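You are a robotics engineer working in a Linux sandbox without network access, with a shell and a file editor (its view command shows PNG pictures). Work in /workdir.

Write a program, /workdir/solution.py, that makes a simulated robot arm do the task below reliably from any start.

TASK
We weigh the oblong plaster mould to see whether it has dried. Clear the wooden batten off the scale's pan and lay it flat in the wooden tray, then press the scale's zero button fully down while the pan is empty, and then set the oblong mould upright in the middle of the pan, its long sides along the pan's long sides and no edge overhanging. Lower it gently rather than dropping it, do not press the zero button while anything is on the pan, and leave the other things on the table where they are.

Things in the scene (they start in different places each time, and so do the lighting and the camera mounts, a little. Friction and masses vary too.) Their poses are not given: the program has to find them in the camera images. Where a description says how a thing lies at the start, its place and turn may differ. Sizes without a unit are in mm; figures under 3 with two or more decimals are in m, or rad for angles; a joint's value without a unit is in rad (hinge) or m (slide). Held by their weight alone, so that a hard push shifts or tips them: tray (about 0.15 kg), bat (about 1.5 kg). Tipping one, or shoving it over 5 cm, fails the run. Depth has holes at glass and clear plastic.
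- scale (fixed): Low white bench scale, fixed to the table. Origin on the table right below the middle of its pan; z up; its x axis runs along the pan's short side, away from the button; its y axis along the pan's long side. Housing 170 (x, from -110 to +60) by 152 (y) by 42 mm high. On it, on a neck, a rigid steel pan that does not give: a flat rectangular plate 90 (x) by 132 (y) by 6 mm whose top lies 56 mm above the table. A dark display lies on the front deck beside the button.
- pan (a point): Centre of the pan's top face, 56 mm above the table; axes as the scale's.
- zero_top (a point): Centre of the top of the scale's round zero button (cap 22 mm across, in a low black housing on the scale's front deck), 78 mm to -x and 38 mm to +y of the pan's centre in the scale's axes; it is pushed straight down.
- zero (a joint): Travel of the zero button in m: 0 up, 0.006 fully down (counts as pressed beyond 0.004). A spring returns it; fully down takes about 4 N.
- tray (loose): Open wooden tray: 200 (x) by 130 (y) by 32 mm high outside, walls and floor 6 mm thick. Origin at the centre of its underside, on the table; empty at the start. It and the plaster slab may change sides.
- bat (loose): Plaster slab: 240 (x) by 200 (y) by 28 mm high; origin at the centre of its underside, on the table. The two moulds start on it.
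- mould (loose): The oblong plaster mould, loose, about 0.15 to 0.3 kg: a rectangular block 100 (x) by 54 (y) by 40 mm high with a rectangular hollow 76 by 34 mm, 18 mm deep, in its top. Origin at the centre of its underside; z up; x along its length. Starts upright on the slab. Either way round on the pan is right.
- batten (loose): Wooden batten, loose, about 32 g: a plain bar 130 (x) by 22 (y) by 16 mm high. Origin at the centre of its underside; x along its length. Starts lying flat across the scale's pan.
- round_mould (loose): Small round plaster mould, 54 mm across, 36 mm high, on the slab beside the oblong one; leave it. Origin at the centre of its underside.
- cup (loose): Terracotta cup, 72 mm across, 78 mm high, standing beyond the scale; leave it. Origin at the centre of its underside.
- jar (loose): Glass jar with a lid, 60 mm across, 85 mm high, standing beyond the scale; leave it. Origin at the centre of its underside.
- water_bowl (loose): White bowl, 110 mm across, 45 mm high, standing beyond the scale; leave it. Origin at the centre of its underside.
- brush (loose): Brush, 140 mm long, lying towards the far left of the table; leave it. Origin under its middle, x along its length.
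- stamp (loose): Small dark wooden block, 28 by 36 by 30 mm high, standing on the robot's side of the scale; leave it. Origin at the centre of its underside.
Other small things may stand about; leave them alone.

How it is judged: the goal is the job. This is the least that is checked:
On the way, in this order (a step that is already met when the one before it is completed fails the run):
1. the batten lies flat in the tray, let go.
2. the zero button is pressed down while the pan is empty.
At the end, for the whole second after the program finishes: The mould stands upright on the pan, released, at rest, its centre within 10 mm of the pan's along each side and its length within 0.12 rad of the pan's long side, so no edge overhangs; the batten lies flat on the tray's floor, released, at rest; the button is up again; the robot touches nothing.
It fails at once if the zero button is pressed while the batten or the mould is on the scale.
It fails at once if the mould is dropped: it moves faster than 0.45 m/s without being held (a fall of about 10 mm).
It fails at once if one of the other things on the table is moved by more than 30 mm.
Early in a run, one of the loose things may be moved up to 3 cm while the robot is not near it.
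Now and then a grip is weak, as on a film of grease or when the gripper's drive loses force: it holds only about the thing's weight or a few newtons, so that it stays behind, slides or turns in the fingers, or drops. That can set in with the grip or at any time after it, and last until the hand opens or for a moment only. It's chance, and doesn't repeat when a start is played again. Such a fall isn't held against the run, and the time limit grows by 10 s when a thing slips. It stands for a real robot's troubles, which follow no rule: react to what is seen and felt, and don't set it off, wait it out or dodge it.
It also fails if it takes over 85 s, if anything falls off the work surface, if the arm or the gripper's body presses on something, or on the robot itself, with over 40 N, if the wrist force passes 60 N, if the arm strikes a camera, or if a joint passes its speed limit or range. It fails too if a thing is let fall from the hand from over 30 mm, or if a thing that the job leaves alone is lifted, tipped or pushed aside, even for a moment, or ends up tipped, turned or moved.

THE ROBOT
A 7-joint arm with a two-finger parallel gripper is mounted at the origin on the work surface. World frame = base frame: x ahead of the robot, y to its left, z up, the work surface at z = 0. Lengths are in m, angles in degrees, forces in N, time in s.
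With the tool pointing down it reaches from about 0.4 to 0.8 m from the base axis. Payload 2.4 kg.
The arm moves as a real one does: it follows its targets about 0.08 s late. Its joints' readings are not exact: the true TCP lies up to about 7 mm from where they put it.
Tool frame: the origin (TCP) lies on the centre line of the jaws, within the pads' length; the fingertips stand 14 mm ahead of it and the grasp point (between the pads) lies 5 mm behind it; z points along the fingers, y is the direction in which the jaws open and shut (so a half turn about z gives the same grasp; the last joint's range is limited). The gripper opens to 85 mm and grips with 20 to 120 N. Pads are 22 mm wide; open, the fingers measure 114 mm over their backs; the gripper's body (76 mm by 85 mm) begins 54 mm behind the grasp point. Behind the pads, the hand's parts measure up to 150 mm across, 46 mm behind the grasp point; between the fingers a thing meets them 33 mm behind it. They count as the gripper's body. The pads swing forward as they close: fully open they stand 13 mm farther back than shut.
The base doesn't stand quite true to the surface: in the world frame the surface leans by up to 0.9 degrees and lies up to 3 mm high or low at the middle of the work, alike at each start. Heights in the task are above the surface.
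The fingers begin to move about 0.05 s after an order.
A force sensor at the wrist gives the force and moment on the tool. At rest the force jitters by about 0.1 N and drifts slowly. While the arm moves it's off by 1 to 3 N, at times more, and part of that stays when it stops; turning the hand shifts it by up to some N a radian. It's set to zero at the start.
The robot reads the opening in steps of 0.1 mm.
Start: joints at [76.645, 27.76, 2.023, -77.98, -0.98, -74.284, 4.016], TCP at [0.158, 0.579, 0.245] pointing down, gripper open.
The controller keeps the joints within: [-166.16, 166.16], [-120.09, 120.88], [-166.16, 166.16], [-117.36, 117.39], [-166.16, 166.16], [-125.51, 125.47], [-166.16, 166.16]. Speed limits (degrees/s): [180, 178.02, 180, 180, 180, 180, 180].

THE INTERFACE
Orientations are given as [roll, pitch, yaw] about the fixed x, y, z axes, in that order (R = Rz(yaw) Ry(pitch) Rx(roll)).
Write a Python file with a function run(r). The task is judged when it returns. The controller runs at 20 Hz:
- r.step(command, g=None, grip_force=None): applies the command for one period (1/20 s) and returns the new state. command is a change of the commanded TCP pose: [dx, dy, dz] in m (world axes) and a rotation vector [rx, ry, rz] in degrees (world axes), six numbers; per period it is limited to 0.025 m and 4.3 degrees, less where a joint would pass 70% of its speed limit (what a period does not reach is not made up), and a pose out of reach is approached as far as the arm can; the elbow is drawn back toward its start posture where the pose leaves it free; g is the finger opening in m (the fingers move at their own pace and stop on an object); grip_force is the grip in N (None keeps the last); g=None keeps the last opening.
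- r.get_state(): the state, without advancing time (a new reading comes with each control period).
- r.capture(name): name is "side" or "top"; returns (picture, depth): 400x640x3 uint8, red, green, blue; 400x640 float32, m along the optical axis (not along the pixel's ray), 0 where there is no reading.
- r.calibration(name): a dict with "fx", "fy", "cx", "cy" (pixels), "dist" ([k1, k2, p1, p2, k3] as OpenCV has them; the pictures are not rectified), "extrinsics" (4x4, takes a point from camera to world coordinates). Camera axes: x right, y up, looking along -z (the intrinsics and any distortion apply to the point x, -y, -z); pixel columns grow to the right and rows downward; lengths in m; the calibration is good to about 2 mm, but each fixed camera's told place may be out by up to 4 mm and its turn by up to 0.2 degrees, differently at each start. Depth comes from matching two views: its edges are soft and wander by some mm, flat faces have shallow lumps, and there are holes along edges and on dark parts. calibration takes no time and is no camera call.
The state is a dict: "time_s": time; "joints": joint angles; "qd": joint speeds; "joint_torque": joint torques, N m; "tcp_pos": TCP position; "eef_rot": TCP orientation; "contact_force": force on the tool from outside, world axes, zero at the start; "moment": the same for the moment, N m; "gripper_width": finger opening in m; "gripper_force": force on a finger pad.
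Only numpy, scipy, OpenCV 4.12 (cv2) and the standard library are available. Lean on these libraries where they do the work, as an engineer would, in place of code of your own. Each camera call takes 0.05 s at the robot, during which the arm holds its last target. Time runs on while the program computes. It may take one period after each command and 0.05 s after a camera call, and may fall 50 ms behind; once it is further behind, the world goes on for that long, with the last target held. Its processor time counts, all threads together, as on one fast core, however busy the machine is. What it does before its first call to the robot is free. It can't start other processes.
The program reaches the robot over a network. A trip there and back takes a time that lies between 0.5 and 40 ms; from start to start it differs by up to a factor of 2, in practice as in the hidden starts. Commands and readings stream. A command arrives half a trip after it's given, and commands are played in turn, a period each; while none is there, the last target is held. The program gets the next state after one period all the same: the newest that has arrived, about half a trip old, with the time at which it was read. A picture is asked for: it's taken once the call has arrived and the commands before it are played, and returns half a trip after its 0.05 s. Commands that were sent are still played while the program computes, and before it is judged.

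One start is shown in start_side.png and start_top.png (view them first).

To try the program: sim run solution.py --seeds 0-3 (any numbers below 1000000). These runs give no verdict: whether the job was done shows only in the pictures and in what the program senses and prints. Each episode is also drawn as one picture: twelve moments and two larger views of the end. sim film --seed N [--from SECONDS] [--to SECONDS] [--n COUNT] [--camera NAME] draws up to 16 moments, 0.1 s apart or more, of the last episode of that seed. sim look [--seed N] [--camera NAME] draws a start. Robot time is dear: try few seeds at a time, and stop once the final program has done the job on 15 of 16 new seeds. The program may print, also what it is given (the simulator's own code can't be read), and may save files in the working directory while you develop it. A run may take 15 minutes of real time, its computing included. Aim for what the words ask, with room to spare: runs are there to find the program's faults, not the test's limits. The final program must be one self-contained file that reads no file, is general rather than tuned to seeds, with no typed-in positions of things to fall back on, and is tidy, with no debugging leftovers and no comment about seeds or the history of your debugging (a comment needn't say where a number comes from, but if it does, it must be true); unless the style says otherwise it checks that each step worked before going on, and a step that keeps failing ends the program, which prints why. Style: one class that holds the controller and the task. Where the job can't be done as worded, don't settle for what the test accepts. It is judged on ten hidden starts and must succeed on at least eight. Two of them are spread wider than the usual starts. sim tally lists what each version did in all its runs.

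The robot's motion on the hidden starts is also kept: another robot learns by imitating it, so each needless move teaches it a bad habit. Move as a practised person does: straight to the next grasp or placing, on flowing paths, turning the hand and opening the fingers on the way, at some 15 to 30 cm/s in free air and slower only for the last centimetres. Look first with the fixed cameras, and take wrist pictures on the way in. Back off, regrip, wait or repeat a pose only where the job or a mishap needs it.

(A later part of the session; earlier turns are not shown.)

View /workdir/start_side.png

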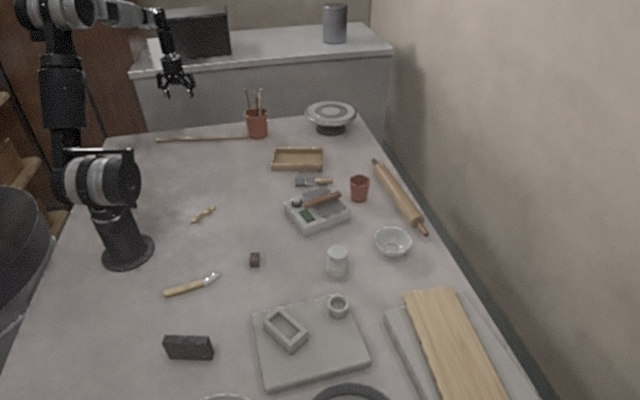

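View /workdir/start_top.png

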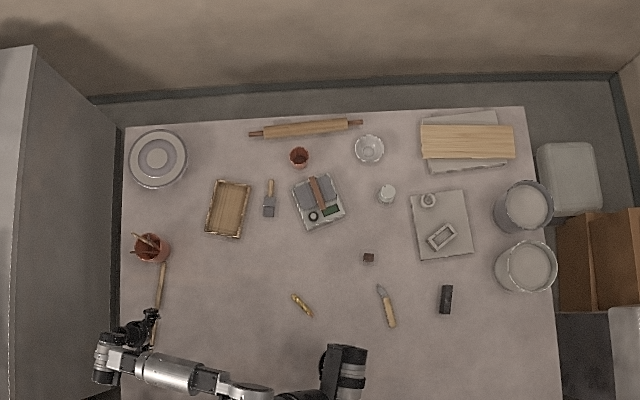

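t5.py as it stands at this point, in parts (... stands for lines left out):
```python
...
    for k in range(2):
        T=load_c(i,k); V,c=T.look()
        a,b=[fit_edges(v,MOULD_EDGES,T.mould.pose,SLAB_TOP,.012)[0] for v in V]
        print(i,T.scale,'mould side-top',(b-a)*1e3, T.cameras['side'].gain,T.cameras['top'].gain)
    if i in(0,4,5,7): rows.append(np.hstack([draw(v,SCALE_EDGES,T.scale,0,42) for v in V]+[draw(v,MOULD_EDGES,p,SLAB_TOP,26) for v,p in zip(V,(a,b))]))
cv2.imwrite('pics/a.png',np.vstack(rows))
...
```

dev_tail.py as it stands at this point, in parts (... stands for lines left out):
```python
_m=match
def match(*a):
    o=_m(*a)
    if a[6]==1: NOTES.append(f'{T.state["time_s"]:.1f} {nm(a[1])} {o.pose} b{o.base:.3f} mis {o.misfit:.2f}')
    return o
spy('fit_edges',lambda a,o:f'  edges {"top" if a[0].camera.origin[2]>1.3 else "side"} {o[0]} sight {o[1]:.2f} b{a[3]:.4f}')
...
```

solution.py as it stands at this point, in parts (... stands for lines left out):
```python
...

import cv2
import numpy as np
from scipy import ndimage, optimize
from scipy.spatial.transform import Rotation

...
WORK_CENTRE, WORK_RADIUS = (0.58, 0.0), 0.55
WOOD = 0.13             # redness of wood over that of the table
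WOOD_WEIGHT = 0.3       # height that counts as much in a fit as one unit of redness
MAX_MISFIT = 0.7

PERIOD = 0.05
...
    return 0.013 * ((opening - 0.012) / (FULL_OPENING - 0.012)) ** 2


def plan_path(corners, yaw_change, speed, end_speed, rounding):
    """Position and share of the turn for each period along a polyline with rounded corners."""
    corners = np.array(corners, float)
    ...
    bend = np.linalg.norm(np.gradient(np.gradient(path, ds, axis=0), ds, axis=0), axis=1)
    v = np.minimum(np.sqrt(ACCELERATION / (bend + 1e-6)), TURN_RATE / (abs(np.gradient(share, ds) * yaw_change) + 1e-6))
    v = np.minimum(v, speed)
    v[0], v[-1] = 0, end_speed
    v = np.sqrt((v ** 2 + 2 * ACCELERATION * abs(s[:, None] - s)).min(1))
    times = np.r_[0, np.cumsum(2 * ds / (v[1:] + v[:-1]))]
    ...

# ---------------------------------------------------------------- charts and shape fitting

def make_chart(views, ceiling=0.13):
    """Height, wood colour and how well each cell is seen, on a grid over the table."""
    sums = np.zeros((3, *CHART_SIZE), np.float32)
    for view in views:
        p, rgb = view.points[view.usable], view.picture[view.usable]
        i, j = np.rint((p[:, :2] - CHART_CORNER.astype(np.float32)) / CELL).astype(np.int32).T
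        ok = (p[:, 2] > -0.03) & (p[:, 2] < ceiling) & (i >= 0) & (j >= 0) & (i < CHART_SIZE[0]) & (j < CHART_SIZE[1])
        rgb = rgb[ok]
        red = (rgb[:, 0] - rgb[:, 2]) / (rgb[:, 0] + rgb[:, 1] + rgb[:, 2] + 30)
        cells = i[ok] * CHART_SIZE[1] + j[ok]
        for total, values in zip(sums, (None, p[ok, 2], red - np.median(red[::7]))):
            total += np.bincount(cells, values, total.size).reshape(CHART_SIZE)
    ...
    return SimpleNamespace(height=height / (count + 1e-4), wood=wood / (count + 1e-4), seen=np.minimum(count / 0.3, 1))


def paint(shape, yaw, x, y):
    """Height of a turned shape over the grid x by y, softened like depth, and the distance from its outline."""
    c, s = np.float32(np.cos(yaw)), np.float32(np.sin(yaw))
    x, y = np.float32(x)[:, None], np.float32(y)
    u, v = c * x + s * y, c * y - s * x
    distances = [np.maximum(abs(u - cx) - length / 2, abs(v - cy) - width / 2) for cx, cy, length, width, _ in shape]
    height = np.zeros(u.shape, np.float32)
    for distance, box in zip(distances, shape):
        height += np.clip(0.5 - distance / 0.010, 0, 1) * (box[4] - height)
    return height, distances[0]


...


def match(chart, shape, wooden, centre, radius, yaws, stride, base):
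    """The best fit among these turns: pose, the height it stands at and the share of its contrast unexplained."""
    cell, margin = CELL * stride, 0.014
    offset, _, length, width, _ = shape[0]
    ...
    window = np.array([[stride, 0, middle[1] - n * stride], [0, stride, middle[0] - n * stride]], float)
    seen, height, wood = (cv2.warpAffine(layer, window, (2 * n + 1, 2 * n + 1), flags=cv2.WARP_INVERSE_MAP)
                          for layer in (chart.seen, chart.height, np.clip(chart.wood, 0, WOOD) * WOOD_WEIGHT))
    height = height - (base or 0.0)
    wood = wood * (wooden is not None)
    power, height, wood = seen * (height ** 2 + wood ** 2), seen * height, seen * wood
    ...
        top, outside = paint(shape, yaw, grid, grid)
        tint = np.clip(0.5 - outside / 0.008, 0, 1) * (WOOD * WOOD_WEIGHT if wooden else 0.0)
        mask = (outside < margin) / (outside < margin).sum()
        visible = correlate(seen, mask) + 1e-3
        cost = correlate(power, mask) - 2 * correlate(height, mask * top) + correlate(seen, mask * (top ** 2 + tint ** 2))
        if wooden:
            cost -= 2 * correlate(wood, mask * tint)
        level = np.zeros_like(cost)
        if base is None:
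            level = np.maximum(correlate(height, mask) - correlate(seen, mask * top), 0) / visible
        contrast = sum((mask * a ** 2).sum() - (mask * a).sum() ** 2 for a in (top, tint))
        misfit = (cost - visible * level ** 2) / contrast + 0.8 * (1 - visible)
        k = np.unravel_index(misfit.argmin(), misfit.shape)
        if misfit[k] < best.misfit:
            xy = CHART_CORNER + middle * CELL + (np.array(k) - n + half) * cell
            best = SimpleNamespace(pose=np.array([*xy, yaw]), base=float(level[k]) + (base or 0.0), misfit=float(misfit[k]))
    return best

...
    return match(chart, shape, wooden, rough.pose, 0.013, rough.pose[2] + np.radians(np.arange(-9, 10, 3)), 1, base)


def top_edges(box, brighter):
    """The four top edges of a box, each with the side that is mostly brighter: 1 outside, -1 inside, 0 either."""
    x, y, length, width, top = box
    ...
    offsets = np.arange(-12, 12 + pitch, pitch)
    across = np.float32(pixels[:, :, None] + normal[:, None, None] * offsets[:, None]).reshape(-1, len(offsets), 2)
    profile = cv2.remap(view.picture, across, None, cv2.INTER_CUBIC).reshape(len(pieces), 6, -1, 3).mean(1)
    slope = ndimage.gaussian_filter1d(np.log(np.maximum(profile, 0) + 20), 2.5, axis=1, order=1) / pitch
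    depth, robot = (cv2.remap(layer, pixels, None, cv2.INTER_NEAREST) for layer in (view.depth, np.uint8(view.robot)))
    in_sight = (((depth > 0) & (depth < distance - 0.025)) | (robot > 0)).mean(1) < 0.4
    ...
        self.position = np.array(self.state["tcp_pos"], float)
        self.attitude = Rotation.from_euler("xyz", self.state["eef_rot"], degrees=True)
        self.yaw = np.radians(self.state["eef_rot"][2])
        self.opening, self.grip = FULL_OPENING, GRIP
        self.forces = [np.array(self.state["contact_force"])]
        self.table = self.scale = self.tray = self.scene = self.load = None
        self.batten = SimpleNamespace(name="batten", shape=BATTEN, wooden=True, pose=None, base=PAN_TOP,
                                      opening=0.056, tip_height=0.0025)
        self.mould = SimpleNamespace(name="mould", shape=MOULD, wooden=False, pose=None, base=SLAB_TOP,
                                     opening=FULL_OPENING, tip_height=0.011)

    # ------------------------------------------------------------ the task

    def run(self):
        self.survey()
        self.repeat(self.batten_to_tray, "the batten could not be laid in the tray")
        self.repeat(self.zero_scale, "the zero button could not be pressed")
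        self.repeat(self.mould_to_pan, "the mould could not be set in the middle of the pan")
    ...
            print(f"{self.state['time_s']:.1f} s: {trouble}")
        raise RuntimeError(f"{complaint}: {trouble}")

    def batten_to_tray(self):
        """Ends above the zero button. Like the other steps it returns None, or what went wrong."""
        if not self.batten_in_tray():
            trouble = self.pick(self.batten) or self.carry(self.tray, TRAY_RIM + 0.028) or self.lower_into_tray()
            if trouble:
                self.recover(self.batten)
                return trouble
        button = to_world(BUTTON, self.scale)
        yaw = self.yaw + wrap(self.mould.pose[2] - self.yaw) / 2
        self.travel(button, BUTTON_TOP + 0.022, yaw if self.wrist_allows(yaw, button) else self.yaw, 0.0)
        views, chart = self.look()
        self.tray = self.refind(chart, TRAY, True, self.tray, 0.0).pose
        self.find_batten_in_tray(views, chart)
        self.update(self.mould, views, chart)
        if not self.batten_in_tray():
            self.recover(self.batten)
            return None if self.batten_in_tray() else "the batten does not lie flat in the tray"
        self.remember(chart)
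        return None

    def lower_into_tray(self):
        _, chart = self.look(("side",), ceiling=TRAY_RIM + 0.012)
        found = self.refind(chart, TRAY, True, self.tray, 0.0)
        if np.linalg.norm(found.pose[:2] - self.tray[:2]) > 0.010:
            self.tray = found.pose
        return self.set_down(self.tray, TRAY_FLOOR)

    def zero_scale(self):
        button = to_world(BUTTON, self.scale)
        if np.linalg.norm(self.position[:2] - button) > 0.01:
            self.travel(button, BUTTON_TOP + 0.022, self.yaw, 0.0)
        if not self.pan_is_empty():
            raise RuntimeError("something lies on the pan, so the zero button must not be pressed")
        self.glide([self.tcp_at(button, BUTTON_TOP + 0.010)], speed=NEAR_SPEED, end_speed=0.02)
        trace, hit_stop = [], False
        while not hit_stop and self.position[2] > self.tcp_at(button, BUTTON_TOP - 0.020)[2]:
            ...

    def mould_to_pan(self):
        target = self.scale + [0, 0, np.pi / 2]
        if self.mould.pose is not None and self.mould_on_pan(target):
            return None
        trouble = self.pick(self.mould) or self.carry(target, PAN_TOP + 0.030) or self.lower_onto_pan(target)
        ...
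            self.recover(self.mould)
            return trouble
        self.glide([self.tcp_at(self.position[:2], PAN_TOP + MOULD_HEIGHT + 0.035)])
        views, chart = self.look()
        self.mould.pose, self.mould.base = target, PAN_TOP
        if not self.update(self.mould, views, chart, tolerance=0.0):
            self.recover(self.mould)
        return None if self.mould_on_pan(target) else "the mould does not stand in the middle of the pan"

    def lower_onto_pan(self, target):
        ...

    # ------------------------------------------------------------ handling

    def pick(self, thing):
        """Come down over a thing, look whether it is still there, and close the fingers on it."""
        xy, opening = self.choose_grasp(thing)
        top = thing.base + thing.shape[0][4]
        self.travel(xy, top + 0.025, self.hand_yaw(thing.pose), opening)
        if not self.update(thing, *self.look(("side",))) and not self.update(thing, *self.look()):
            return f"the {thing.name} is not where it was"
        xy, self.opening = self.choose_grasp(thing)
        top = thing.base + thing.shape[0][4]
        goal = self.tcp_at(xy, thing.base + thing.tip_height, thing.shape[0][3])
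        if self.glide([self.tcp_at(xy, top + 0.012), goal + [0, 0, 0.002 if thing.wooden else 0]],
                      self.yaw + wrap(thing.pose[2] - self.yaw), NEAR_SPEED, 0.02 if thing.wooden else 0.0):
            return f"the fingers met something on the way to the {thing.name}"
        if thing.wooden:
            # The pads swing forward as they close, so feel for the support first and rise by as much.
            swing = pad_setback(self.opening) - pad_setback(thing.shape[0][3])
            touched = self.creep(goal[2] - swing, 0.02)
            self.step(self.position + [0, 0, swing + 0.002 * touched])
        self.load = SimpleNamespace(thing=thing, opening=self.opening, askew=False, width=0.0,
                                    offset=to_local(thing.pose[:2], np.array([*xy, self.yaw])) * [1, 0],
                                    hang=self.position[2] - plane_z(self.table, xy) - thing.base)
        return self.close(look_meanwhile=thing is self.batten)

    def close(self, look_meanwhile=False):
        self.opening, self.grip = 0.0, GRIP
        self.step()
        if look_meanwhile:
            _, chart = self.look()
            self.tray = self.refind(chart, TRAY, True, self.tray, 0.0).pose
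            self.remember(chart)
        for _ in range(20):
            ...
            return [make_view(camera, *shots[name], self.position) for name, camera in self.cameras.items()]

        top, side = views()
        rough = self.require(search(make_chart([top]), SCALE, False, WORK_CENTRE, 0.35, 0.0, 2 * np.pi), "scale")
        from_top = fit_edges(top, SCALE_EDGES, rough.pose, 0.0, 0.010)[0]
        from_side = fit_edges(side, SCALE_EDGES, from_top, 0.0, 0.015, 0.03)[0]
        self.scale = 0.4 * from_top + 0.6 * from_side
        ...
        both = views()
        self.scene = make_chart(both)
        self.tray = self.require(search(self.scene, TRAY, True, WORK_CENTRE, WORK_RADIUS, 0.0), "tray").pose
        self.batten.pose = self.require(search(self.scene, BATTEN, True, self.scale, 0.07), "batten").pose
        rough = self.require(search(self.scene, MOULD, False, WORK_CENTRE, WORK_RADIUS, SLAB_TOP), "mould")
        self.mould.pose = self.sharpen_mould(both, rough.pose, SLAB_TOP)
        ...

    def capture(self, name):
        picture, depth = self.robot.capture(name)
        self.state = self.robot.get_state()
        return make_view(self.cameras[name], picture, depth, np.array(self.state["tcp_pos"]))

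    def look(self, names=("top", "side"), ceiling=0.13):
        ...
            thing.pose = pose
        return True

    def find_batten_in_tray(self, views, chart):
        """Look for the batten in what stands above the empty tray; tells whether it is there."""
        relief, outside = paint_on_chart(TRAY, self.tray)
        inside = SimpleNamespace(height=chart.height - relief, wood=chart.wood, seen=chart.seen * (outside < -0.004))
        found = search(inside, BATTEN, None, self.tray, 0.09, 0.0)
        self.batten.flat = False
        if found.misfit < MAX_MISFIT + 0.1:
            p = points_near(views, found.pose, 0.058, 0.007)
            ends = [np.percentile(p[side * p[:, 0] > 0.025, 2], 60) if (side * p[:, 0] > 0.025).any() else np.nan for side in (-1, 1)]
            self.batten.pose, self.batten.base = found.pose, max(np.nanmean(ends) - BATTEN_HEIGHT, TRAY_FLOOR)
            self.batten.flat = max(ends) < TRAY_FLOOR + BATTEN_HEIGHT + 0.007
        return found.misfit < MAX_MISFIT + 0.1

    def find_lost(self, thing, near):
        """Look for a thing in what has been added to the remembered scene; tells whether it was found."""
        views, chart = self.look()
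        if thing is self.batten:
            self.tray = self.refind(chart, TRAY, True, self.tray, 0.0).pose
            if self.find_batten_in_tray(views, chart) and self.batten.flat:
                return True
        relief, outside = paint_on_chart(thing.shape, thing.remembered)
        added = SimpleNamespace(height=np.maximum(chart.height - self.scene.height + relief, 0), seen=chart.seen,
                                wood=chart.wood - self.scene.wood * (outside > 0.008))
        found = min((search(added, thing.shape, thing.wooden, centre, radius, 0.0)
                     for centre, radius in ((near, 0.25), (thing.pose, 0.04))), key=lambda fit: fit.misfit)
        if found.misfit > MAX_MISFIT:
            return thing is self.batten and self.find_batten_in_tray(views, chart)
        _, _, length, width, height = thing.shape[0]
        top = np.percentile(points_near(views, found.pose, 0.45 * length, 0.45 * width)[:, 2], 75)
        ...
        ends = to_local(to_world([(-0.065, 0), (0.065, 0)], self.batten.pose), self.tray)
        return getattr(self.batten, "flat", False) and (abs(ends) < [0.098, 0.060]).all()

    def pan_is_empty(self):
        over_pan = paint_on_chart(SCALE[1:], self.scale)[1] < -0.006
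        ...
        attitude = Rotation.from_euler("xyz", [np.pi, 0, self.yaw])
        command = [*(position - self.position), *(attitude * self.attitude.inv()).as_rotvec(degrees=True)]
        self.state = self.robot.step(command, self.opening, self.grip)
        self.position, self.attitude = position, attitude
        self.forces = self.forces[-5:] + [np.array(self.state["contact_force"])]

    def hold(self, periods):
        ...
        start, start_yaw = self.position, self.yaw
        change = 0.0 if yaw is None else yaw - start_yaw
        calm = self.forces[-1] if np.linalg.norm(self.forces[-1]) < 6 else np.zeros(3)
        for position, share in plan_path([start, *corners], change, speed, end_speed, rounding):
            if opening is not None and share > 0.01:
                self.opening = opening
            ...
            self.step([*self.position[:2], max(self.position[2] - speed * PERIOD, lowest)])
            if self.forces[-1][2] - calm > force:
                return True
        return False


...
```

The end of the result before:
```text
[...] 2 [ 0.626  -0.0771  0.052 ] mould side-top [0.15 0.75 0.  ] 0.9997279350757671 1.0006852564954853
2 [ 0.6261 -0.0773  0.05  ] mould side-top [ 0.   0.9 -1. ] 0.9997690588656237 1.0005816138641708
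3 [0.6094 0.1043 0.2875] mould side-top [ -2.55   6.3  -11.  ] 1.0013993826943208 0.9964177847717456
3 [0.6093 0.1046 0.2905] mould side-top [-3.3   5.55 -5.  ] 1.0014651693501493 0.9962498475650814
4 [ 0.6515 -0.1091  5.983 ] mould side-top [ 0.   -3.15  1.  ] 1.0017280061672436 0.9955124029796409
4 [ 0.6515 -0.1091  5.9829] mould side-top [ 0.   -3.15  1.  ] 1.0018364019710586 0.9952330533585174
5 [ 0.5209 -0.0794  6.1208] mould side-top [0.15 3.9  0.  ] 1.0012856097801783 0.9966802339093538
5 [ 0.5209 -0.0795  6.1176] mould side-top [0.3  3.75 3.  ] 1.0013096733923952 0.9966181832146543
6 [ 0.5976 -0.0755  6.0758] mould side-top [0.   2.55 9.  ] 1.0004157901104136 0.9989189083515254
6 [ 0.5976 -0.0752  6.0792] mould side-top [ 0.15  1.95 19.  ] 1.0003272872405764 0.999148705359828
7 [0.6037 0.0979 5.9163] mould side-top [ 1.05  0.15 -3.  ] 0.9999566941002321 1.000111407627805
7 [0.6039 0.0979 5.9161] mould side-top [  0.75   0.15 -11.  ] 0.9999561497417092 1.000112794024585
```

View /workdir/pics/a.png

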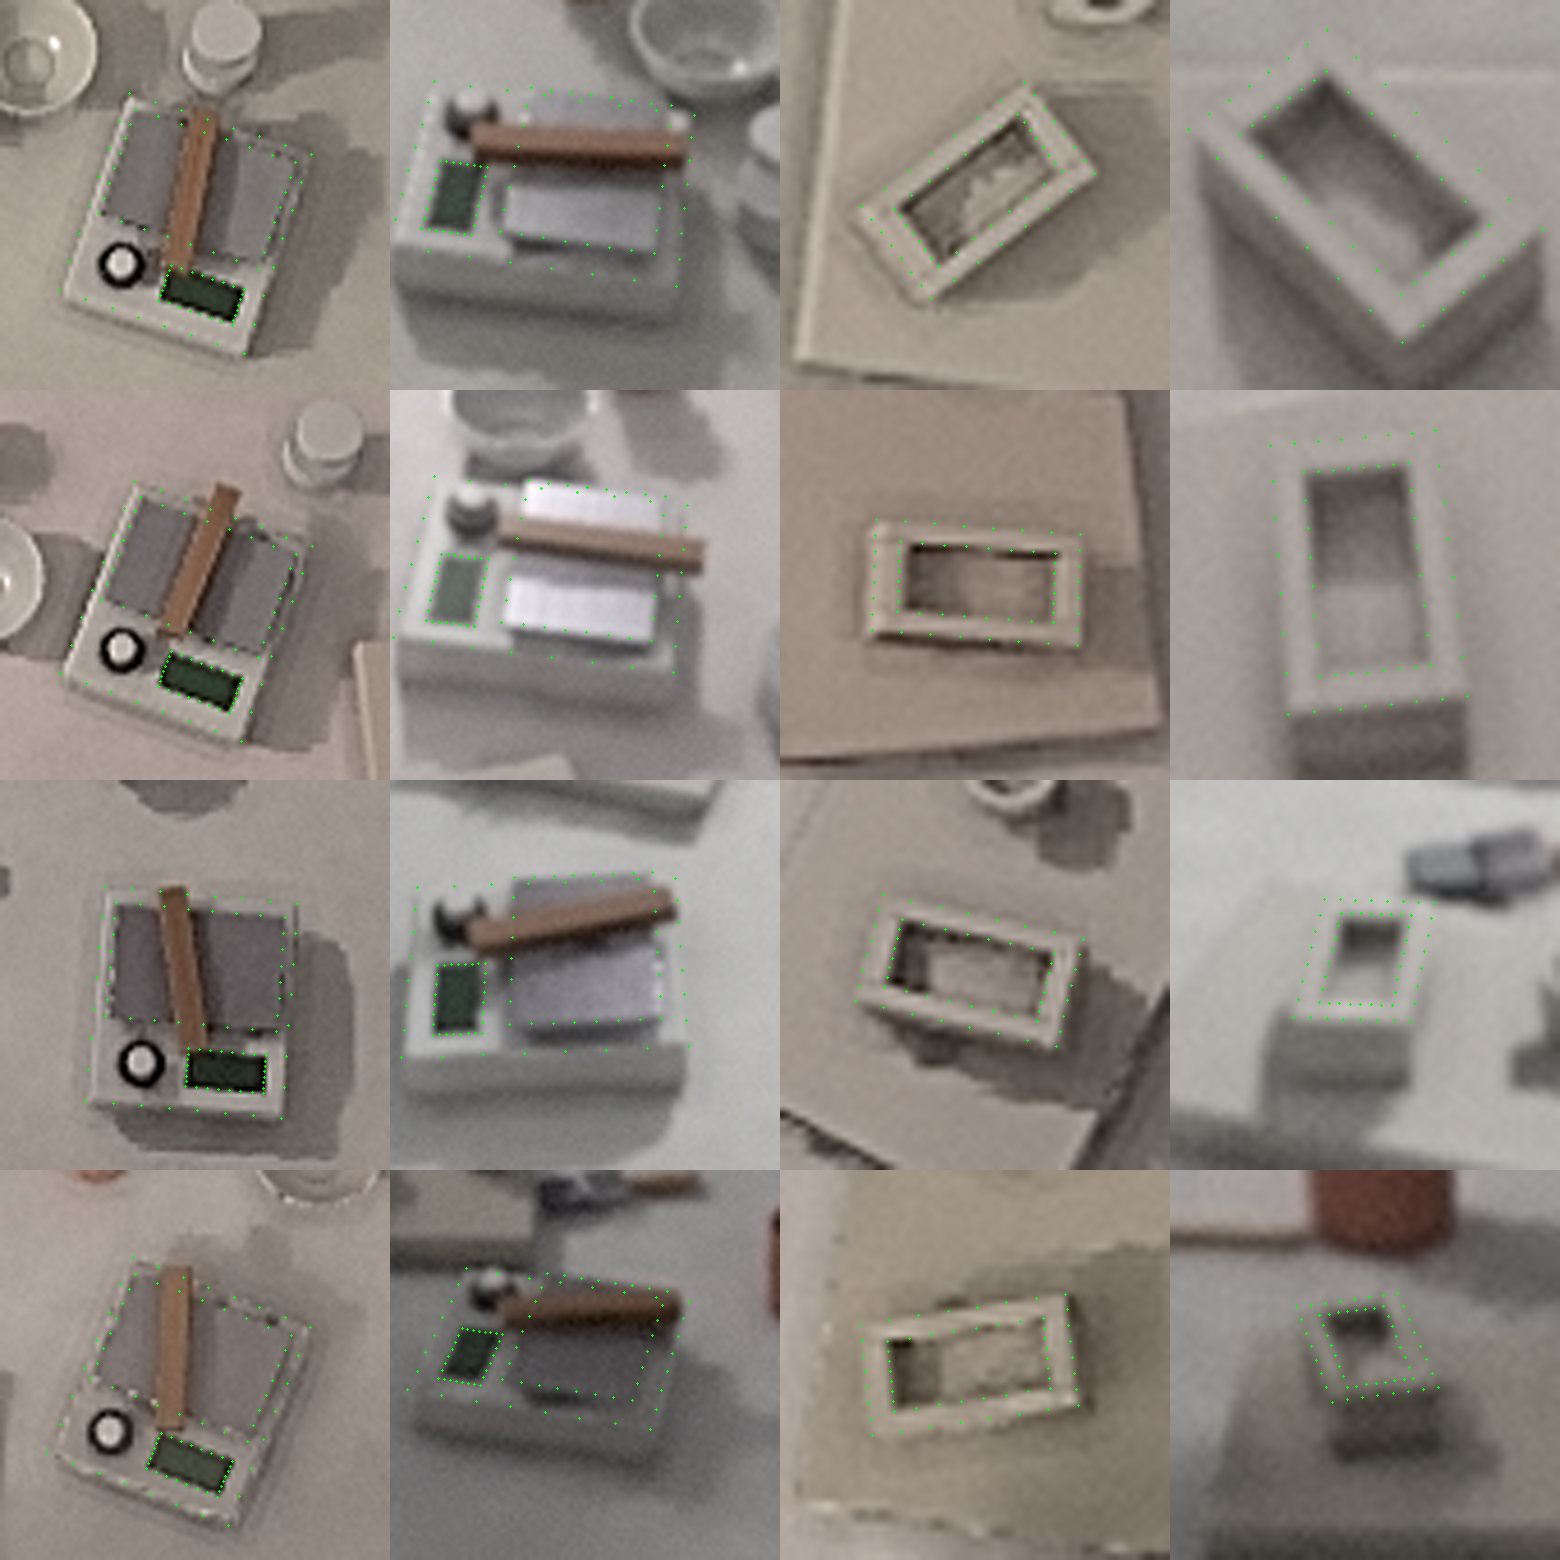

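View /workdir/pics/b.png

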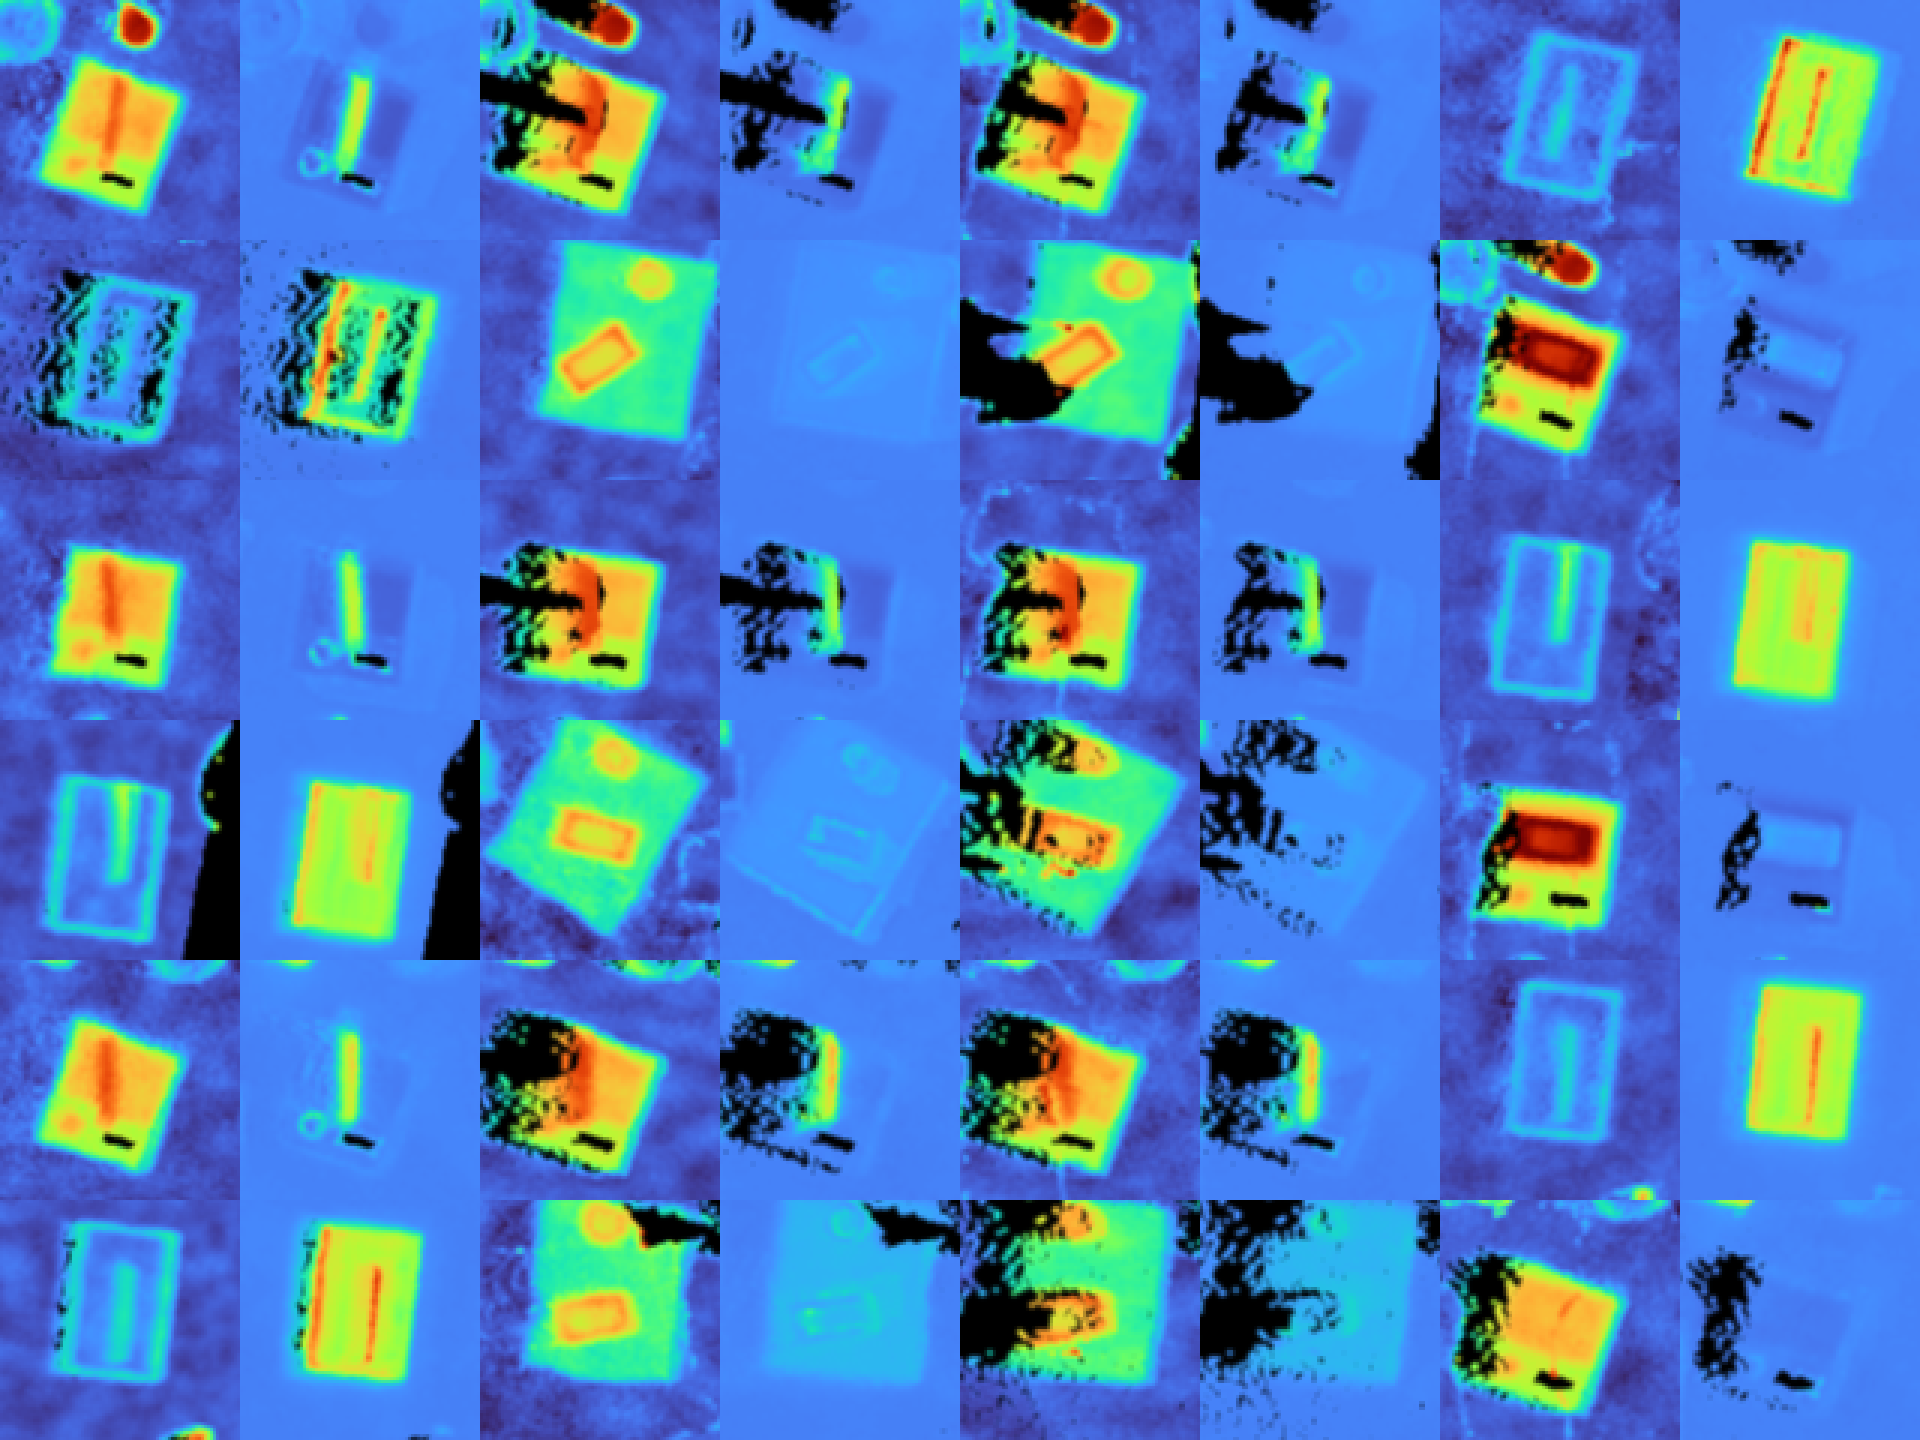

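```bash
cd /workdir; cat > ed.py <<'E'
import re
class Ed:
    def __init__(s,f='solution.py'): s.f=f; s.t=open(f).read()
    def r(s,a,b):
        assert s.t.count(a)==1,(s.t.count(a),a); s.t=s.t.replace(a,b)
    def fn(s,name,new):
        m=re.search(r'^( *)(@staticmethod\n *)?def '+name+r'\(.*?\n(?=\n+(?:\1)?[^ \n]|\Z)',s.t,re.S|re.M); assert m,name
        s.t=s.t[:m.start()]+new.lstrip('\n')+s.t[m.end()+(0 if new else 1):]
    def w(s): open(s.f,'w').write(s.t)
E
python3 - <<'E'
from ed import Ed
e=Ed()
e.r("from scipy import ndimage, optimize","from scipy import ndimage, optimize, special")
e.r("np.log(np.maximum(profile, 0) + 20), 2.5, axis=1, order=1) / pitch","profile / (profile.mean() + 1), 2.5, axis=1, order=1) / pitch")
e.r('''    height = np.zeros(u.shape, np.float32)
    for distance, box in zip(distances, shape):
        height += np.clip(0.5 - distance / 0.010, 0, 1) * (box[4] - height)
    return height, distances[0]''','''    steps = np.diff([0] + [box[4] for box in shape]).astype(np.float32)
    return sum(step * special.expit(-distance / DEPTH_BLUR) for step, distance in zip(steps, distances)), distances[0]''')
e.r("MAX_MISFIT = 0.7","DEPTH_BLUR = 0.003\nMAX_MISFIT = 0.7")
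e.r("def paint(shape,",'''def search_by_colour(view, shape, base, pose, radius, yaws=None):
    """Find a wooden thing of known height from its outline alone; near the hand, depth is smeared."""
    camera, (_, _, length, width, height) = view.camera, shape[0]
    cells = np.rint((pose[:2] - CHART_CORNER) / CELL).astype(int)
    window = tuple(slice(max(c - 55, 0), min(c + 56, size)) for c, size in zip(cells, CHART_SIZE))
    xy = np.moveaxis(np.mgrid[window], 0, -1) * CELL + CHART_CORNER
    pixels = np.float32(project(camera, np.dstack([xy, np.full(xy.shape[:2], base + height / 2)]))[0]).reshape(xy.shape)
    chart = SimpleNamespace(**{layer: np.zeros(CHART_SIZE, np.float32) for layer in ("height", "wood", "seen")})
    red = redness(cv2.remap(view.picture, pixels, None, cv2.INTER_LINEAR))
    chart.seen[window] = cv2.remap(np.uint8(~view.robot), pixels, None, cv2.INTER_NEAREST)
    chart.wood[window] = red - np.median(red[chart.seen[window] > 0]) if chart.seen.any() else 0
    lean = abs(to_local(camera.origin[:2], pose)) / (camera.origin[2] - base) * height
    outline = [(0, 0, length + lean[0], width + lean[1], 0.0)]
    return search(chart, outline, True, pose, radius, 0.0, yaws)


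def paint(shape,''')
e.r("def make_chart(views, ceiling=0.13):",'''def redness(rgb):
    return (rgb[..., 0] - rgb[..., 2]) / (rgb[..., 0] + rgb[..., 1] + rgb[..., 2] + 30)


def make_chart(views):''')
e.r("(p[:, 2] < ceiling)","(p[:, 2] < 0.13)")
e.r('''        rgb = rgb[ok]
        red = (rgb[:, 0] - rgb[:, 2]) / (rgb[:, 0] + rgb[:, 1] + rgb[:, 2] + 30)
''','''        red = redness(rgb[ok])
''')
e.fn("search",'''
def search(chart, shape, wooden, centre, radius, base, yaws=None):
    """Find a shape near a place, coarsely and then finely. wooden=None ignores colour."""
    rough = match(chart, shape, wooden, centre, radius, np.arange(0, np.pi, YAW_STEP) if yaws is None else yaws, 2, base)
    return match(chart, shape, wooden, rough.pose, 0.013, rough.pose[2] + np.radians(np.arange(-9, 10, 3)), 1, base)


def about(pose):
    """The turns at which to look for a thing that may have been nudged."""
    return pose[2] + YAW_STEP * np.arange(-2, 3)
''')
e.r("DEPTH_BLUR = 0.003","DEPTH_BLUR, YAW_STEP = 0.003, np.pi / 15")
e.r('"""The best fit among these turns: pose, the height it stands at and the share of its contrast unexplained."""','"""The best fit among these turns of a shape standing at height base, and the share of its contrast unexplained."""')
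e.r("height - (base or 0.0)","height - base")
e.r('''        level = np.zeros_like(cost)
        if base is None:
            level = np.maximum(correlate(height, mask) - correlate(seen, mask * top), 0) / visible
''','')
e.r("(cost - visible * level ** 2) / contrast + 0.8 * (1 - visible)","cost / contrast + 0.8 * (1 - correlate(seen, mask))")
e.r("        visible = correlate(seen, mask) + 1e-3\n","")
e.r("base=float(level[k]) + (base or 0.0), ","")
e.r('''wooden=True, pose=None, base=PAN_TOP,
                                      opening=0.056, tip_height=0.0025)''','''wooden=True, pose=None, remembered=None,
                                      base=PAN_TOP, opening=0.056, tip_height=0.0025)''')
e.r('''wooden=False, pose=None, base=SLAB_TOP,
                                     opening=FULL_OPENING, tip_height=0.011)''','''wooden=False, pose=None, remembered=None,
                                     base=SLAB_TOP, opening=FULL_OPENING, tip_height=0.011)
        self.batten_laid = False''')
e.fn("batten_to_tray",'''
    def batten_to_tray(self):
        """Ends above the zero button. Like the other steps it returns None, or what went wrong."""
        if not self.batten_laid:
            trouble = self.pick(self.batten) or self.carry(self.tray, TRAY_RIM + 0.028) or self.lower_into_tray()
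            if trouble:
                self.recover(self.batten)
                return trouble
        button = to_world(BUTTON, self.scale)
        yaw = self.yaw + wrap(self.mould.pose[2] - self.yaw) / 2
        self.travel(button, BUTTON_TOP + 0.022, yaw if self.wrist_allows(yaw, button) else self.yaw, 0.0)
        views, chart = self.look()
        self.follow_mould(views, chart)
        self.find_batten_in_tray(views, chart)
        if search_by_colour(views[1], BATTEN, PAN_TOP, self.scale, 0.05).misfit < MAX_MISFIT - 0.1:
            self.batten_laid = False
        if not self.batten_laid:
            self.recover(self.batten)
            return "the batten was not seen lying flat in the tray"
        self.remember(chart)
        return None
''')
e.fn("lower_into_tray",'''
    def lower_into_tray(self):
        found = search_by_colour(self.capture("side"), TRAY, 0.0, self.tray, 0.045, about(self.tray))
        if has_moved(found, self.tray, 0.014):
            self.tray = found.pose
        return self.set_down(self.tray, TRAY_FLOOR)
''')
e.r("def top_edges(",'''def has_moved(found, pose, tolerance):
    return found.misfit < MAX_MISFIT and (np.linalg.norm(found.pose[:2] - pose[:2]) > tolerance
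                                          or abs(wrap(found.pose[2] - pose[2])) > 0.15)


def top_edges(''')
e.r('''        if not self.pan_is_empty():
            raise RuntimeError("something lies on the pan, so the zero button must not be pressed")
''','''        if np.linalg.norm(self.mould.pose[:2] - self.scale[:2]) < 0.1:
            raise RuntimeError("the mould is on the scale, so the zero button must not be pressed")
''')
e.r("if self.mould.pose is not None and self.mould_on_pan","if self.mould_on_pan")
e.r('''        views, chart = self.look()
        self.mould.pose, self.mould.base = target, PAN_TOP
        if not self.update(self.mould, views, chart, tolerance=0.0):
''','''        if not self.follow_mould(*self.look()):
''')
e.fn("pick",'''
    def pick(self, thing):
        """Come down over a thing and close the fingers on it."""
        xy, opening = self.choose_grasp(thing)
        width, top = thing.shape[0][3], thing.base + thing.shape[0][4]
        if thing is self.mould:
            self.travel(xy, top + 0.005, self.hand_yaw(thing.pose), opening, thing.base + thing.tip_height - pad_setback(width))
        else:
            self.travel(xy, top + 0.025, self.hand_yaw(thing.pose), opening)
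            found = search_by_colour(self.capture("side"), BATTEN, thing.base, thing.pose, 0.04, about(thing.pose))
            if has_moved(found, thing.pose, 0.008) and thing.base > TRAY_RIM:
                thing.pose = found.pose
                xy, self.opening = self.choose_grasp(thing)
            # The pads swing forward as they close, so feel for the support with them open and then rise by as much.
            tips = thing.base + thing.tip_height
            if self.glide([self.tcp_at(xy, top + 0.008), self.tcp_at(xy, tips + 0.006, self.opening)],
                          self.yaw + wrap(thing.pose[2] - self.yaw), NEAR_SPEED, 0.02, bump=TOUCH_FORCE + 1):
                return "the fingers met something on the way to the batten"
            touched = self.creep(self.tcp_at(xy, tips, self.opening)[2], 0.02)
            self.step(self.position + [0, 0, pad_setback(self.opening) - pad_setback(width) + 0.002 * touched])
        self.load = SimpleNamespace(thing=thing, opening=self.opening, askew=False, width=0.0,
                                    offset=to_local(thing.pose[:2], np.array([*xy, self.yaw])) * [1, 0],
                                    hang=self.position[2] - plane_z(self.table, xy) - thing.base)
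        return self.close(look_meanwhile=thing is self.batten)
''')
e.r('''            self.tray = self.refind(chart, TRAY, True, self.tray, 0.0).pose
            self.remember(chart)''','''            self.follow_tray(chart)
            self.remember(chart)''')
e.r("0.35, 0.0, 2 * np.pi)","0.35, 0.0,\n                                    np.arange(0, 2 * np.pi, YAW_STEP))")
e.r('''self.require(search(self.scene, BATTEN, True, self.scale, 0.07), "batten").pose''','''self.require(search_by_colour(both[0], BATTEN, PAN_TOP, self.scale, 0.07), "batten").pose''')
e.fn("look",'''
    def look(self):
        views = [self.capture(name) for name in self.cameras]
        return views, make_chart(views)
''')
e.fn("refind",'''
    def follow_tray(self, chart):
        found = search(chart, TRAY, True, self.tray, 0.045, 0.0, about(self.tray))
        if found.misfit < MAX_MISFIT:
            self.tray = found.pose
''')
e.fn("update",'''
    def follow_mould(self, views, chart):
        """Measure the mould's pose anew near where it should be; tells whether it was seen."""
        found = search(chart, MOULD, False, self.mould.pose, 0.045, self.mould.base, about(self.mould.pose))
        if found.misfit < MAX_MISFIT:
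            self.mould.pose = self.sharpen_mould(views, found.pose, self.mould.base)
        return found.misfit < MAX_MISFIT
''')
e.fn("find_batten_in_tray",'''
    def find_batten_in_tray(self, views, chart):
        """Look for the batten in what stands above the empty tray; tells whether it is there, flat or not."""
        self.follow_tray(chart)
        relief, outside = paint_on_chart(TRAY, self.tray)
        inside = SimpleNamespace(height=chart.height - relief, wood=chart.wood, seen=chart.seen * (outside < -0.008))
        inside.height -= np.median(inside.height[inside.seen > 0.5]) if (inside.seen > 0.5).any() else 0
        found = search(inside, BATTEN, None, self.tray, 0.08, 0.0)
        self.batten_laid = False
        if found.misfit > MAX_MISFIT:
            return False
        ends = [np.median(sample(chart.height, to_world(np.linspace((side * 0.03, 0), (side * 0.055, 0), 7), found.pose)))
                for side in (-1, 1)]
        floor = np.median(chart.height[(outside < -0.022) & (chart.seen > 0.5)])
        within = (abs(to_local(to_world([(-0.065, 0), (0.065, 0)], found.pose), self.tray)) < [0.102, 0.062]).all()
        self.batten_laid = within and max(ends) - floor < BATTEN_HEIGHT + 0.005
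        self.batten.pose = found.pose
        self.batten.base = TRAY_FLOOR + (0.0 if self.batten_laid else max(np.mean(ends) - floor - BATTEN_HEIGHT, 0.0))
        return True
''')
e.r('''        if thing is self.batten:
            self.tray = self.refind(chart, TRAY, True, self.tray, 0.0).pose
            if self.find_batten_in_tray(views, chart) and self.batten.flat:
                return True
''','''        if thing is self.batten and self.find_batten_in_tray(views, chart):
            return True
''')
e.r("return thing is self.batten and self.find_batten_in_tray(views, chart)","return False")
e.fn("batten_in_tray","");e.fn("pan_is_empty","")
e.t=e.t.replace("find_batten_in_tray(self, views, chart)","find_batten_in_tray(self, chart)").replace("find_batten_in_tray(views, chart)","find_batten_in_tray(chart)")
e.fn("travel",'''
    def travel(self, xy, tip_height, yaw, opening, then_down_to=None):
        """Take the empty hand over to xy in one arc, turning it and setting the fingers on the way."""
        corners = [self.tcp_at(xy, tip_height)]
        if np.linalg.norm(xy - self.position[:2]) > 0.04:
            height = max(self.clear_height(xy) + 0.015, tip_height + 0.04)
            corners = [np.maximum(self.position, self.tcp_at(self.position[:2], height)), self.tcp_at(xy, height)] + corners
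        else:
            self.opening = opening
        trouble = self.glide(corners, yaw, end_speed=0.0 if then_down_to is None else NEAR_SPEED, opening=opening)
        if not trouble and then_down_to is not None:
            trouble = self.glide([self.tcp_at(xy, then_down_to)], speed=NEAR_SPEED, bump=TOUCH_FORCE + 2)
        if trouble:
            raise RuntimeError("the hand met something on its way")
''')
e.r("def plan_path(corners, yaw_change, speed, end_speed, rounding):","def plan_path(corners, yaw_change, start_speed, speed, end_speed, rounding):")
e.r("v[0], v[-1] = 0, end_speed","v[0], v[-1] = min(start_speed, speed), end_speed")
e.r("plan_path([start, *corners], change, speed,","plan_path([start, *corners], change, self.speed, speed,")
e.r("        self.position, self.attitude = position, attitude\n","        self.speed = np.linalg.norm(position - self.position) / PERIOD\n        self.position, self.attitude = position, attitude\n")
e.r("        self.opening, self.grip = FULL_OPENING, GRIP","        self.speed, self.opening, self.grip = 0.0, FULL_OPENING, GRIP")
e.r("        self.state = self.robot.get_state()\n        return make_view","        self.state, self.speed = self.robot.get_state(), 0.0\n        return make_view")
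e.w()
E
sed -i 's/ b{o.base:.3f}//; s/\[id(sh)\]/.get(id(sh),"outline%.2f"%sh[0][2])/' dev_tail.py
cat > t6.py <<'E'
from off import *
import time
S.MAX_MISFIT=.7
_m=S.match
def m(*a):
    o=_m(*a)
    if a[6]==1: print('    ',a[1][0][2:4],o.pose,round(o.misfit,2))
    return o
S.match=m
for i in range(8):
    print(i);T=load_c(i); V,c=T.look()
    a,b=[fit_edges(v,MOULD_EDGES,T.mould.pose,SLAB_TOP,.012)[0] for v in V]
    print('  mould side-top',(b-a)*1e3,'empty tray:', T.find_batten_in_tray(c))
for f in sorted(glob.glob('d/p*.pkl')):
    T,at=load_p(f); print(f)
    at('overB'); print('  overB',T.batten.pose); t=time.time(); search_by_colour(T.capture('side'),BATTEN,PAN_TOP,T.batten.pose,.04,about(T.batten.pose)); print(time.time()-t)
    at('atB'); T.follow_tray(T.look()[1])
    at('overT'); print('  overT',T.tray); search_by_colour(T.capture('side'),TRAY,0,T.tray,.045,about(T.tray))
    at('overZ'); print('  overZ'); t=time.time(); V,c=T.look(); T.follow_mould(V,c); print(T.find_batten_in_tray(c),T.batten_laid,T.batten.base); search_by_colour(V[1], BATTEN, PAN_TOP, T.scale, 0.05); print(time.time()-t)
    for k in ('up','end'):
        at(k); T.mould.pose,T.mould.base=T.scale+[0,0,np.pi/2],PAN_TOP; V,c=T.look(); print('  ',k,T.follow_mould(V,c),to_local(T.mould.pose[:2],T.scale)*1e3,[to_local(fit_edges(v,MOULD_EDGES,T.mould.pose,PAN_TOP)[0][:2],T.scale)*1e3 for v in V],stands_upright(V,T.mould.pose))
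    at('overP'); v=T.capture('side'); tcp=T.state['tcp_pos']; h=fit_held_mould(v,np.array([*tcp[:2],T.scale[2]+np.pi/2]),.056+.018); print('  held',h)
    if h: print(to_local(h[0][:2],T.scale)*1e3,to_local(fit_edges(v,MOULD_EDGES,h[0],h[1],.01,.05)[0][:2],T.scale)*1e3,'true base',.056+tcp[2]-pickle.load(open(f,'rb'))['shots']['atP']['s']['tcp_pos'][2])
E
python3 t6.py
```

```text
0
     (0.17, 0.152) [ 0.668  -0.124   5.9167] 0.43
     (0.2, 0.13) [0.456  0.328  2.8798] 0.43
     (np.float64(0.13441856376669117), np.float64(0.02252280413059575)) [ 0.66   -0.12    2.9322] 0.14
     (0.1, 0.054) [ 0.428  -0.376   2.1991] 0.22
     (0.2, 0.13) [0.456  0.328  2.8798] 0.43
     (0.13, 0.022) [0.476  0.392  2.8274] 0.62
  mould side-top [ 1.05  1.5  -2.  ] empty tray: True
1
     (0.17, 0.152) [0.652  0.064  6.0214] 0.58
     (0.2, 0.13) [0.452  0.352  2.9845] 0.19
     (np.float64(0.13380024969675475), np.float64(0.02366165371426066)) [0.648 0.072 2.618] 0.36
     (0.1, 0.054) [ 0.452  -0.276   2.8798] 0.37
     (0.2, 0.13) [0.452  0.352  2.9845] 0.19
     (0.13, 0.022) [0.464  0.42   2.9322] 0.66
  mould side-top [ 1.5  0.6 14. ] empty tray: True
2
     (0.17, 0.152) [ 0.632 -0.084  0.   ] 0.41
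     (0.2, 0.13) [0.412 0.376 0.   ] 0.41
     (np.float64(0.1337386413238088), np.float64(0.022894706893807085)) [ 0.636 -0.088  0.576] 0.2
     (0.1, 0.054) [ 0.5    -0.356   2.4086] 0.13
     (0.2, 0.13) [0.412 0.376 0.   ] 0.41
     (0.13, 0.022) [0.412 0.444 0.   ] 0.61
  mould side-top [-0.3   0.45  3.  ] empty tray: True
3
     (0.17, 0.152) [0.608  0.112  0.3142] 0.46
     (0.2, 0.13) [0.536  0.372  0.0524] 0.19
     (np.float64(0.13397013621999726), np.float64(0.022024436640405955)) [0.604  0.1    0.8901] 0.16
     (0.1, 0.054) [ 0.576  -0.248   2.2515] 0.37
     (0.2, 0.13) [0.536  0.372  0.0524] 0.19
     (0.13, 0.022) [0.516 0.304 0.   ] 0.69
  mould side-top [-2.55  6.9  -6.  ] empty tray: True
4
     (0.17, 0.152) [ 0.656 -0.108  5.969] 0.44
     (0.2, 0.13) [ 0.532   0.392  -0.0524] 0.38
     (np.float64(0.13429526923834073), np.float64(0.022437924978589634)) [ 0.66   -0.108   2.8274] 0.21
     (0.1, 0.054) [ 0.468  -0.368   1.5708] 0.32
     (0.2, 0.13) [ 0.532   0.392  -0.0524] 0.38
     (0.13, 0.022) [ 0.528   0.46   -0.0524] 0.63
  mould side-top [ 0.   -3.15  1.  ] empty tray: True
5
     (0.17, 0.152) [ 0.524  -0.084   6.0737] 0.42
     (0.2, 0.13) [ 0.468  -0.412   2.9845] 0.26
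     (np.float64(0.13302141453126273), np.float64(0.02234824389107081)) [ 0.516  -0.072   0.0524] 0.16
     (0.1, 0.054) [0.56   0.228  1.2566] 0.23
     (0.2, 0.13) [ 0.468  -0.412   2.9845] 0.26
     (0.13, 0.022) [ 0.484 -0.484  0.   ] 0.64
  mould side-top [ 0.15  3.9  -2.  ] empty tray: True
6
     (0.17, 0.152) [ 0.604  -0.076   6.0737] 0.4
     (0.2, 0.13) [0.472  0.452  3.0369] 0.4
     (np.float64(0.13384271842755702), np.float64(0.02222642452021902)) [ 0.592  -0.076   2.3038] 0.2
     (0.1, 0.054) [ 0.444  -0.408  -0.0524] 0.15
     (0.2, 0.13) [0.472  0.452  3.0369] 0.4
     (0.13, 0.022) [0.488  0.38   2.9845] 0.67
  mould side-top [-0.9  2.4 15. ] empty tray: True
7
     (0.17, 0.152) [0.604  0.096  5.9167] 0.36
     (0.2, 0.13) [ 0.408  -0.28    3.0369] 0.22
     (np.float64(0.13280714249198244), np.float64(0.024274871316191368)) [ 0.608   0.108  -0.0524] 0.19
     (0.1, 0.054) [0.44   0.396  1.7279] 0.61
     (0.2, 0.13) [ 0.408  -0.28    3.0369] 0.22
     (0.13, 0.022) [ 0.404  -0.348  -0.1047] 0.63
  mould side-top [ 0.6   2.25 -2.  ] empty tray: True
     (0.17, 0.152) [ 0.672  -0.128   5.9167] 0.44
     (0.2, 0.13) [0.456  0.328  2.8798] 0.43
     (np.float64(0.1344206647151151), np.float64(0.02251253559031424)) [ 0.66   -0.12    2.9322] 0.14
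     (0.1, 0.054) [ 0.428  -0.376   2.1991] 0.23
d/p170905.pkl
  overB [ 0.66   -0.12    2.9322]
     (np.float64(0.13142236061492268), np.float64(0.039797526651139795)) [ 0.66   -0.12    2.9322] 0.37
0.02082228660583496
     (0.2, 0.13) [0.46   0.308  2.8798] 0.42
  overT [0.46   0.308  2.8798]
     (np.float64(0.21171346373606542), np.float64(0.17811727609868677)) [0.456  0.308  2.9322] 0.98
  overZ
     (0.1, 0.054) [ 0.428 -0.376  2.182] 0.21
     (0.2, 0.13) [0.46   0.316  2.8798] 0.36
     (0.13, 0.022) [0.464  0.324  2.8798] 0.44
True True 0.006
     (np.float64(0.1309650705037798), np.float64(0.0397518047052739)) [ 0.608  -0.064   1.5184] 1.25
0.12100577354431152
     (0.1, 0.054) [ 0.668  -0.124   7.5541] 0.38
   up True [ 2.8805 -1.4584] [array([ 3.8463, -4.0865]), array([ 2.8805, -1.4584])] True
     (0.1, 0.054) [ 0.668  -0.124   7.5541] 0.25
   end True [ 3.4427 -2.881 ] [array([ 3.4563, -4.3676]), array([ 2.7471, -1.8582])] True
  held (array([ 0.6659, -0.1253,  7.5018]), np.float64(0.07506092517788927), np.float64(-0.03929967995253195))
[0.2973 0.0174] [ 2.333 -1.898] true base 0.07379509720528016
     (0.17, 0.152) [ 0.524  -0.084   6.1261] 0.44
     (0.2, 0.13) [ 0.468  -0.412   2.9845] 0.26
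     (np.float64(0.13301890109042291), np.float64(0.022342644732072838)) [ 0.516  -0.072   0.0524] 0.16
     (0.1, 0.054) [0.56  0.228 1.309] 0.23
d/p172269.pkl
  overB [ 0.516  -0.072   0.0524]
     (np.float64(0.13315641605230186), np.float64(0.039376830889719244)) [ 0.512 -0.068  0.   ] 0.43
0.02032947540283203
     (0.2, 0.13) [ 0.44   -0.4     2.9845] 0.27
  overT [ 0.44   -0.4     2.9845]
     (np.float64(0.2019395527091778), np.float64(0.14918083362752294)) [ 0.44   -0.4     2.9845] 0.44
  overZ
     (0.1, 0.054) [0.56   0.228  1.2731] 0.23
     (0.2, 0.13) [ 0.444  -0.4     2.9845] 0.34
     (0.13, 0.022) [ 0.48   -0.336   2.9845] 0.65
True False 0.006
     (np.float64(0.13053288143184857), np.float64(0.039508809896210244)) [ 0.48   -0.06   -0.1047] 1.66
0.12495136260986328
     (0.1, 0.054) [ 0.52   -0.072   7.7415] 0.33
   up True [-1.98   0.101] [array([3.3143, 2.401 ]), array([-1.98 ,  0.101])] True
     (0.1, 0.054) [ 0.52   -0.076   7.6891] 0.24
   end True [-1.327   0.4102] [array([-0.8011, -0.3133]), array([-2.0994,  1.3968])] True
  held (array([ 0.5213, -0.0757,  7.6891]), np.float64(0.0802439636516853), np.float64(-0.02349635892213398))
[-0.1573  3.6503] [-1.5154 -2.6581] true base 0.07914740302065142
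     (0.17, 0.152) [0.608 0.1   5.969] 0.37
     (0.2, 0.13) [ 0.408  -0.28    3.0369] 0.23
     (np.float64(0.13280923957205032), np.float64(0.024277095630342613)) [ 0.608   0.108  -0.0524] 0.19
     (0.1, 0.054) [0.44   0.396  1.7802] 0.63
d/p172316.pkl
  overB [ 0.608   0.108  -0.0524]
     (np.float64(0.13276470842887703), np.float64(0.04406787420023904)) [ 0.604   0.116  -0.0524] 0.19
0.02179694175720215
     (0.2, 0.13) [ 0.432  -0.284   3.0369] 0.22
  overT [ 0.432  -0.284   3.0369]
     (np.float64(0.20249912113865615), np.float64(0.15449846574718945)) [ 0.432  -0.284   3.0369] 0.31
  overZ
     (0.1, 0.054) [0.44   0.396  1.7335] 0.66
     (0.2, 0.13) [ 0.432  -0.284   3.0369] 0.22
     (0.13, 0.022) [ 0.416  -0.288  -0.0524] 0.22
True True 0.006
     (np.float64(0.13410315906768958), np.float64(0.04362738863045562)) [0.544  0.16   1.5184] 1.12
0.1226813793182373
     (0.1, 0.054) [0.608  0.12   7.8579] 2.49
   up False [0. 0.] [array([7.1316, 5.1653]), array([ 3.8491, 12.6903])] False
     (0.1, 0.054) [0.608  0.1    7.4914] 2.73
   end False [0. 0.] [array([9.7916, 1.2546]), array([ 3.9426, 12.7258])] False
  held None
```

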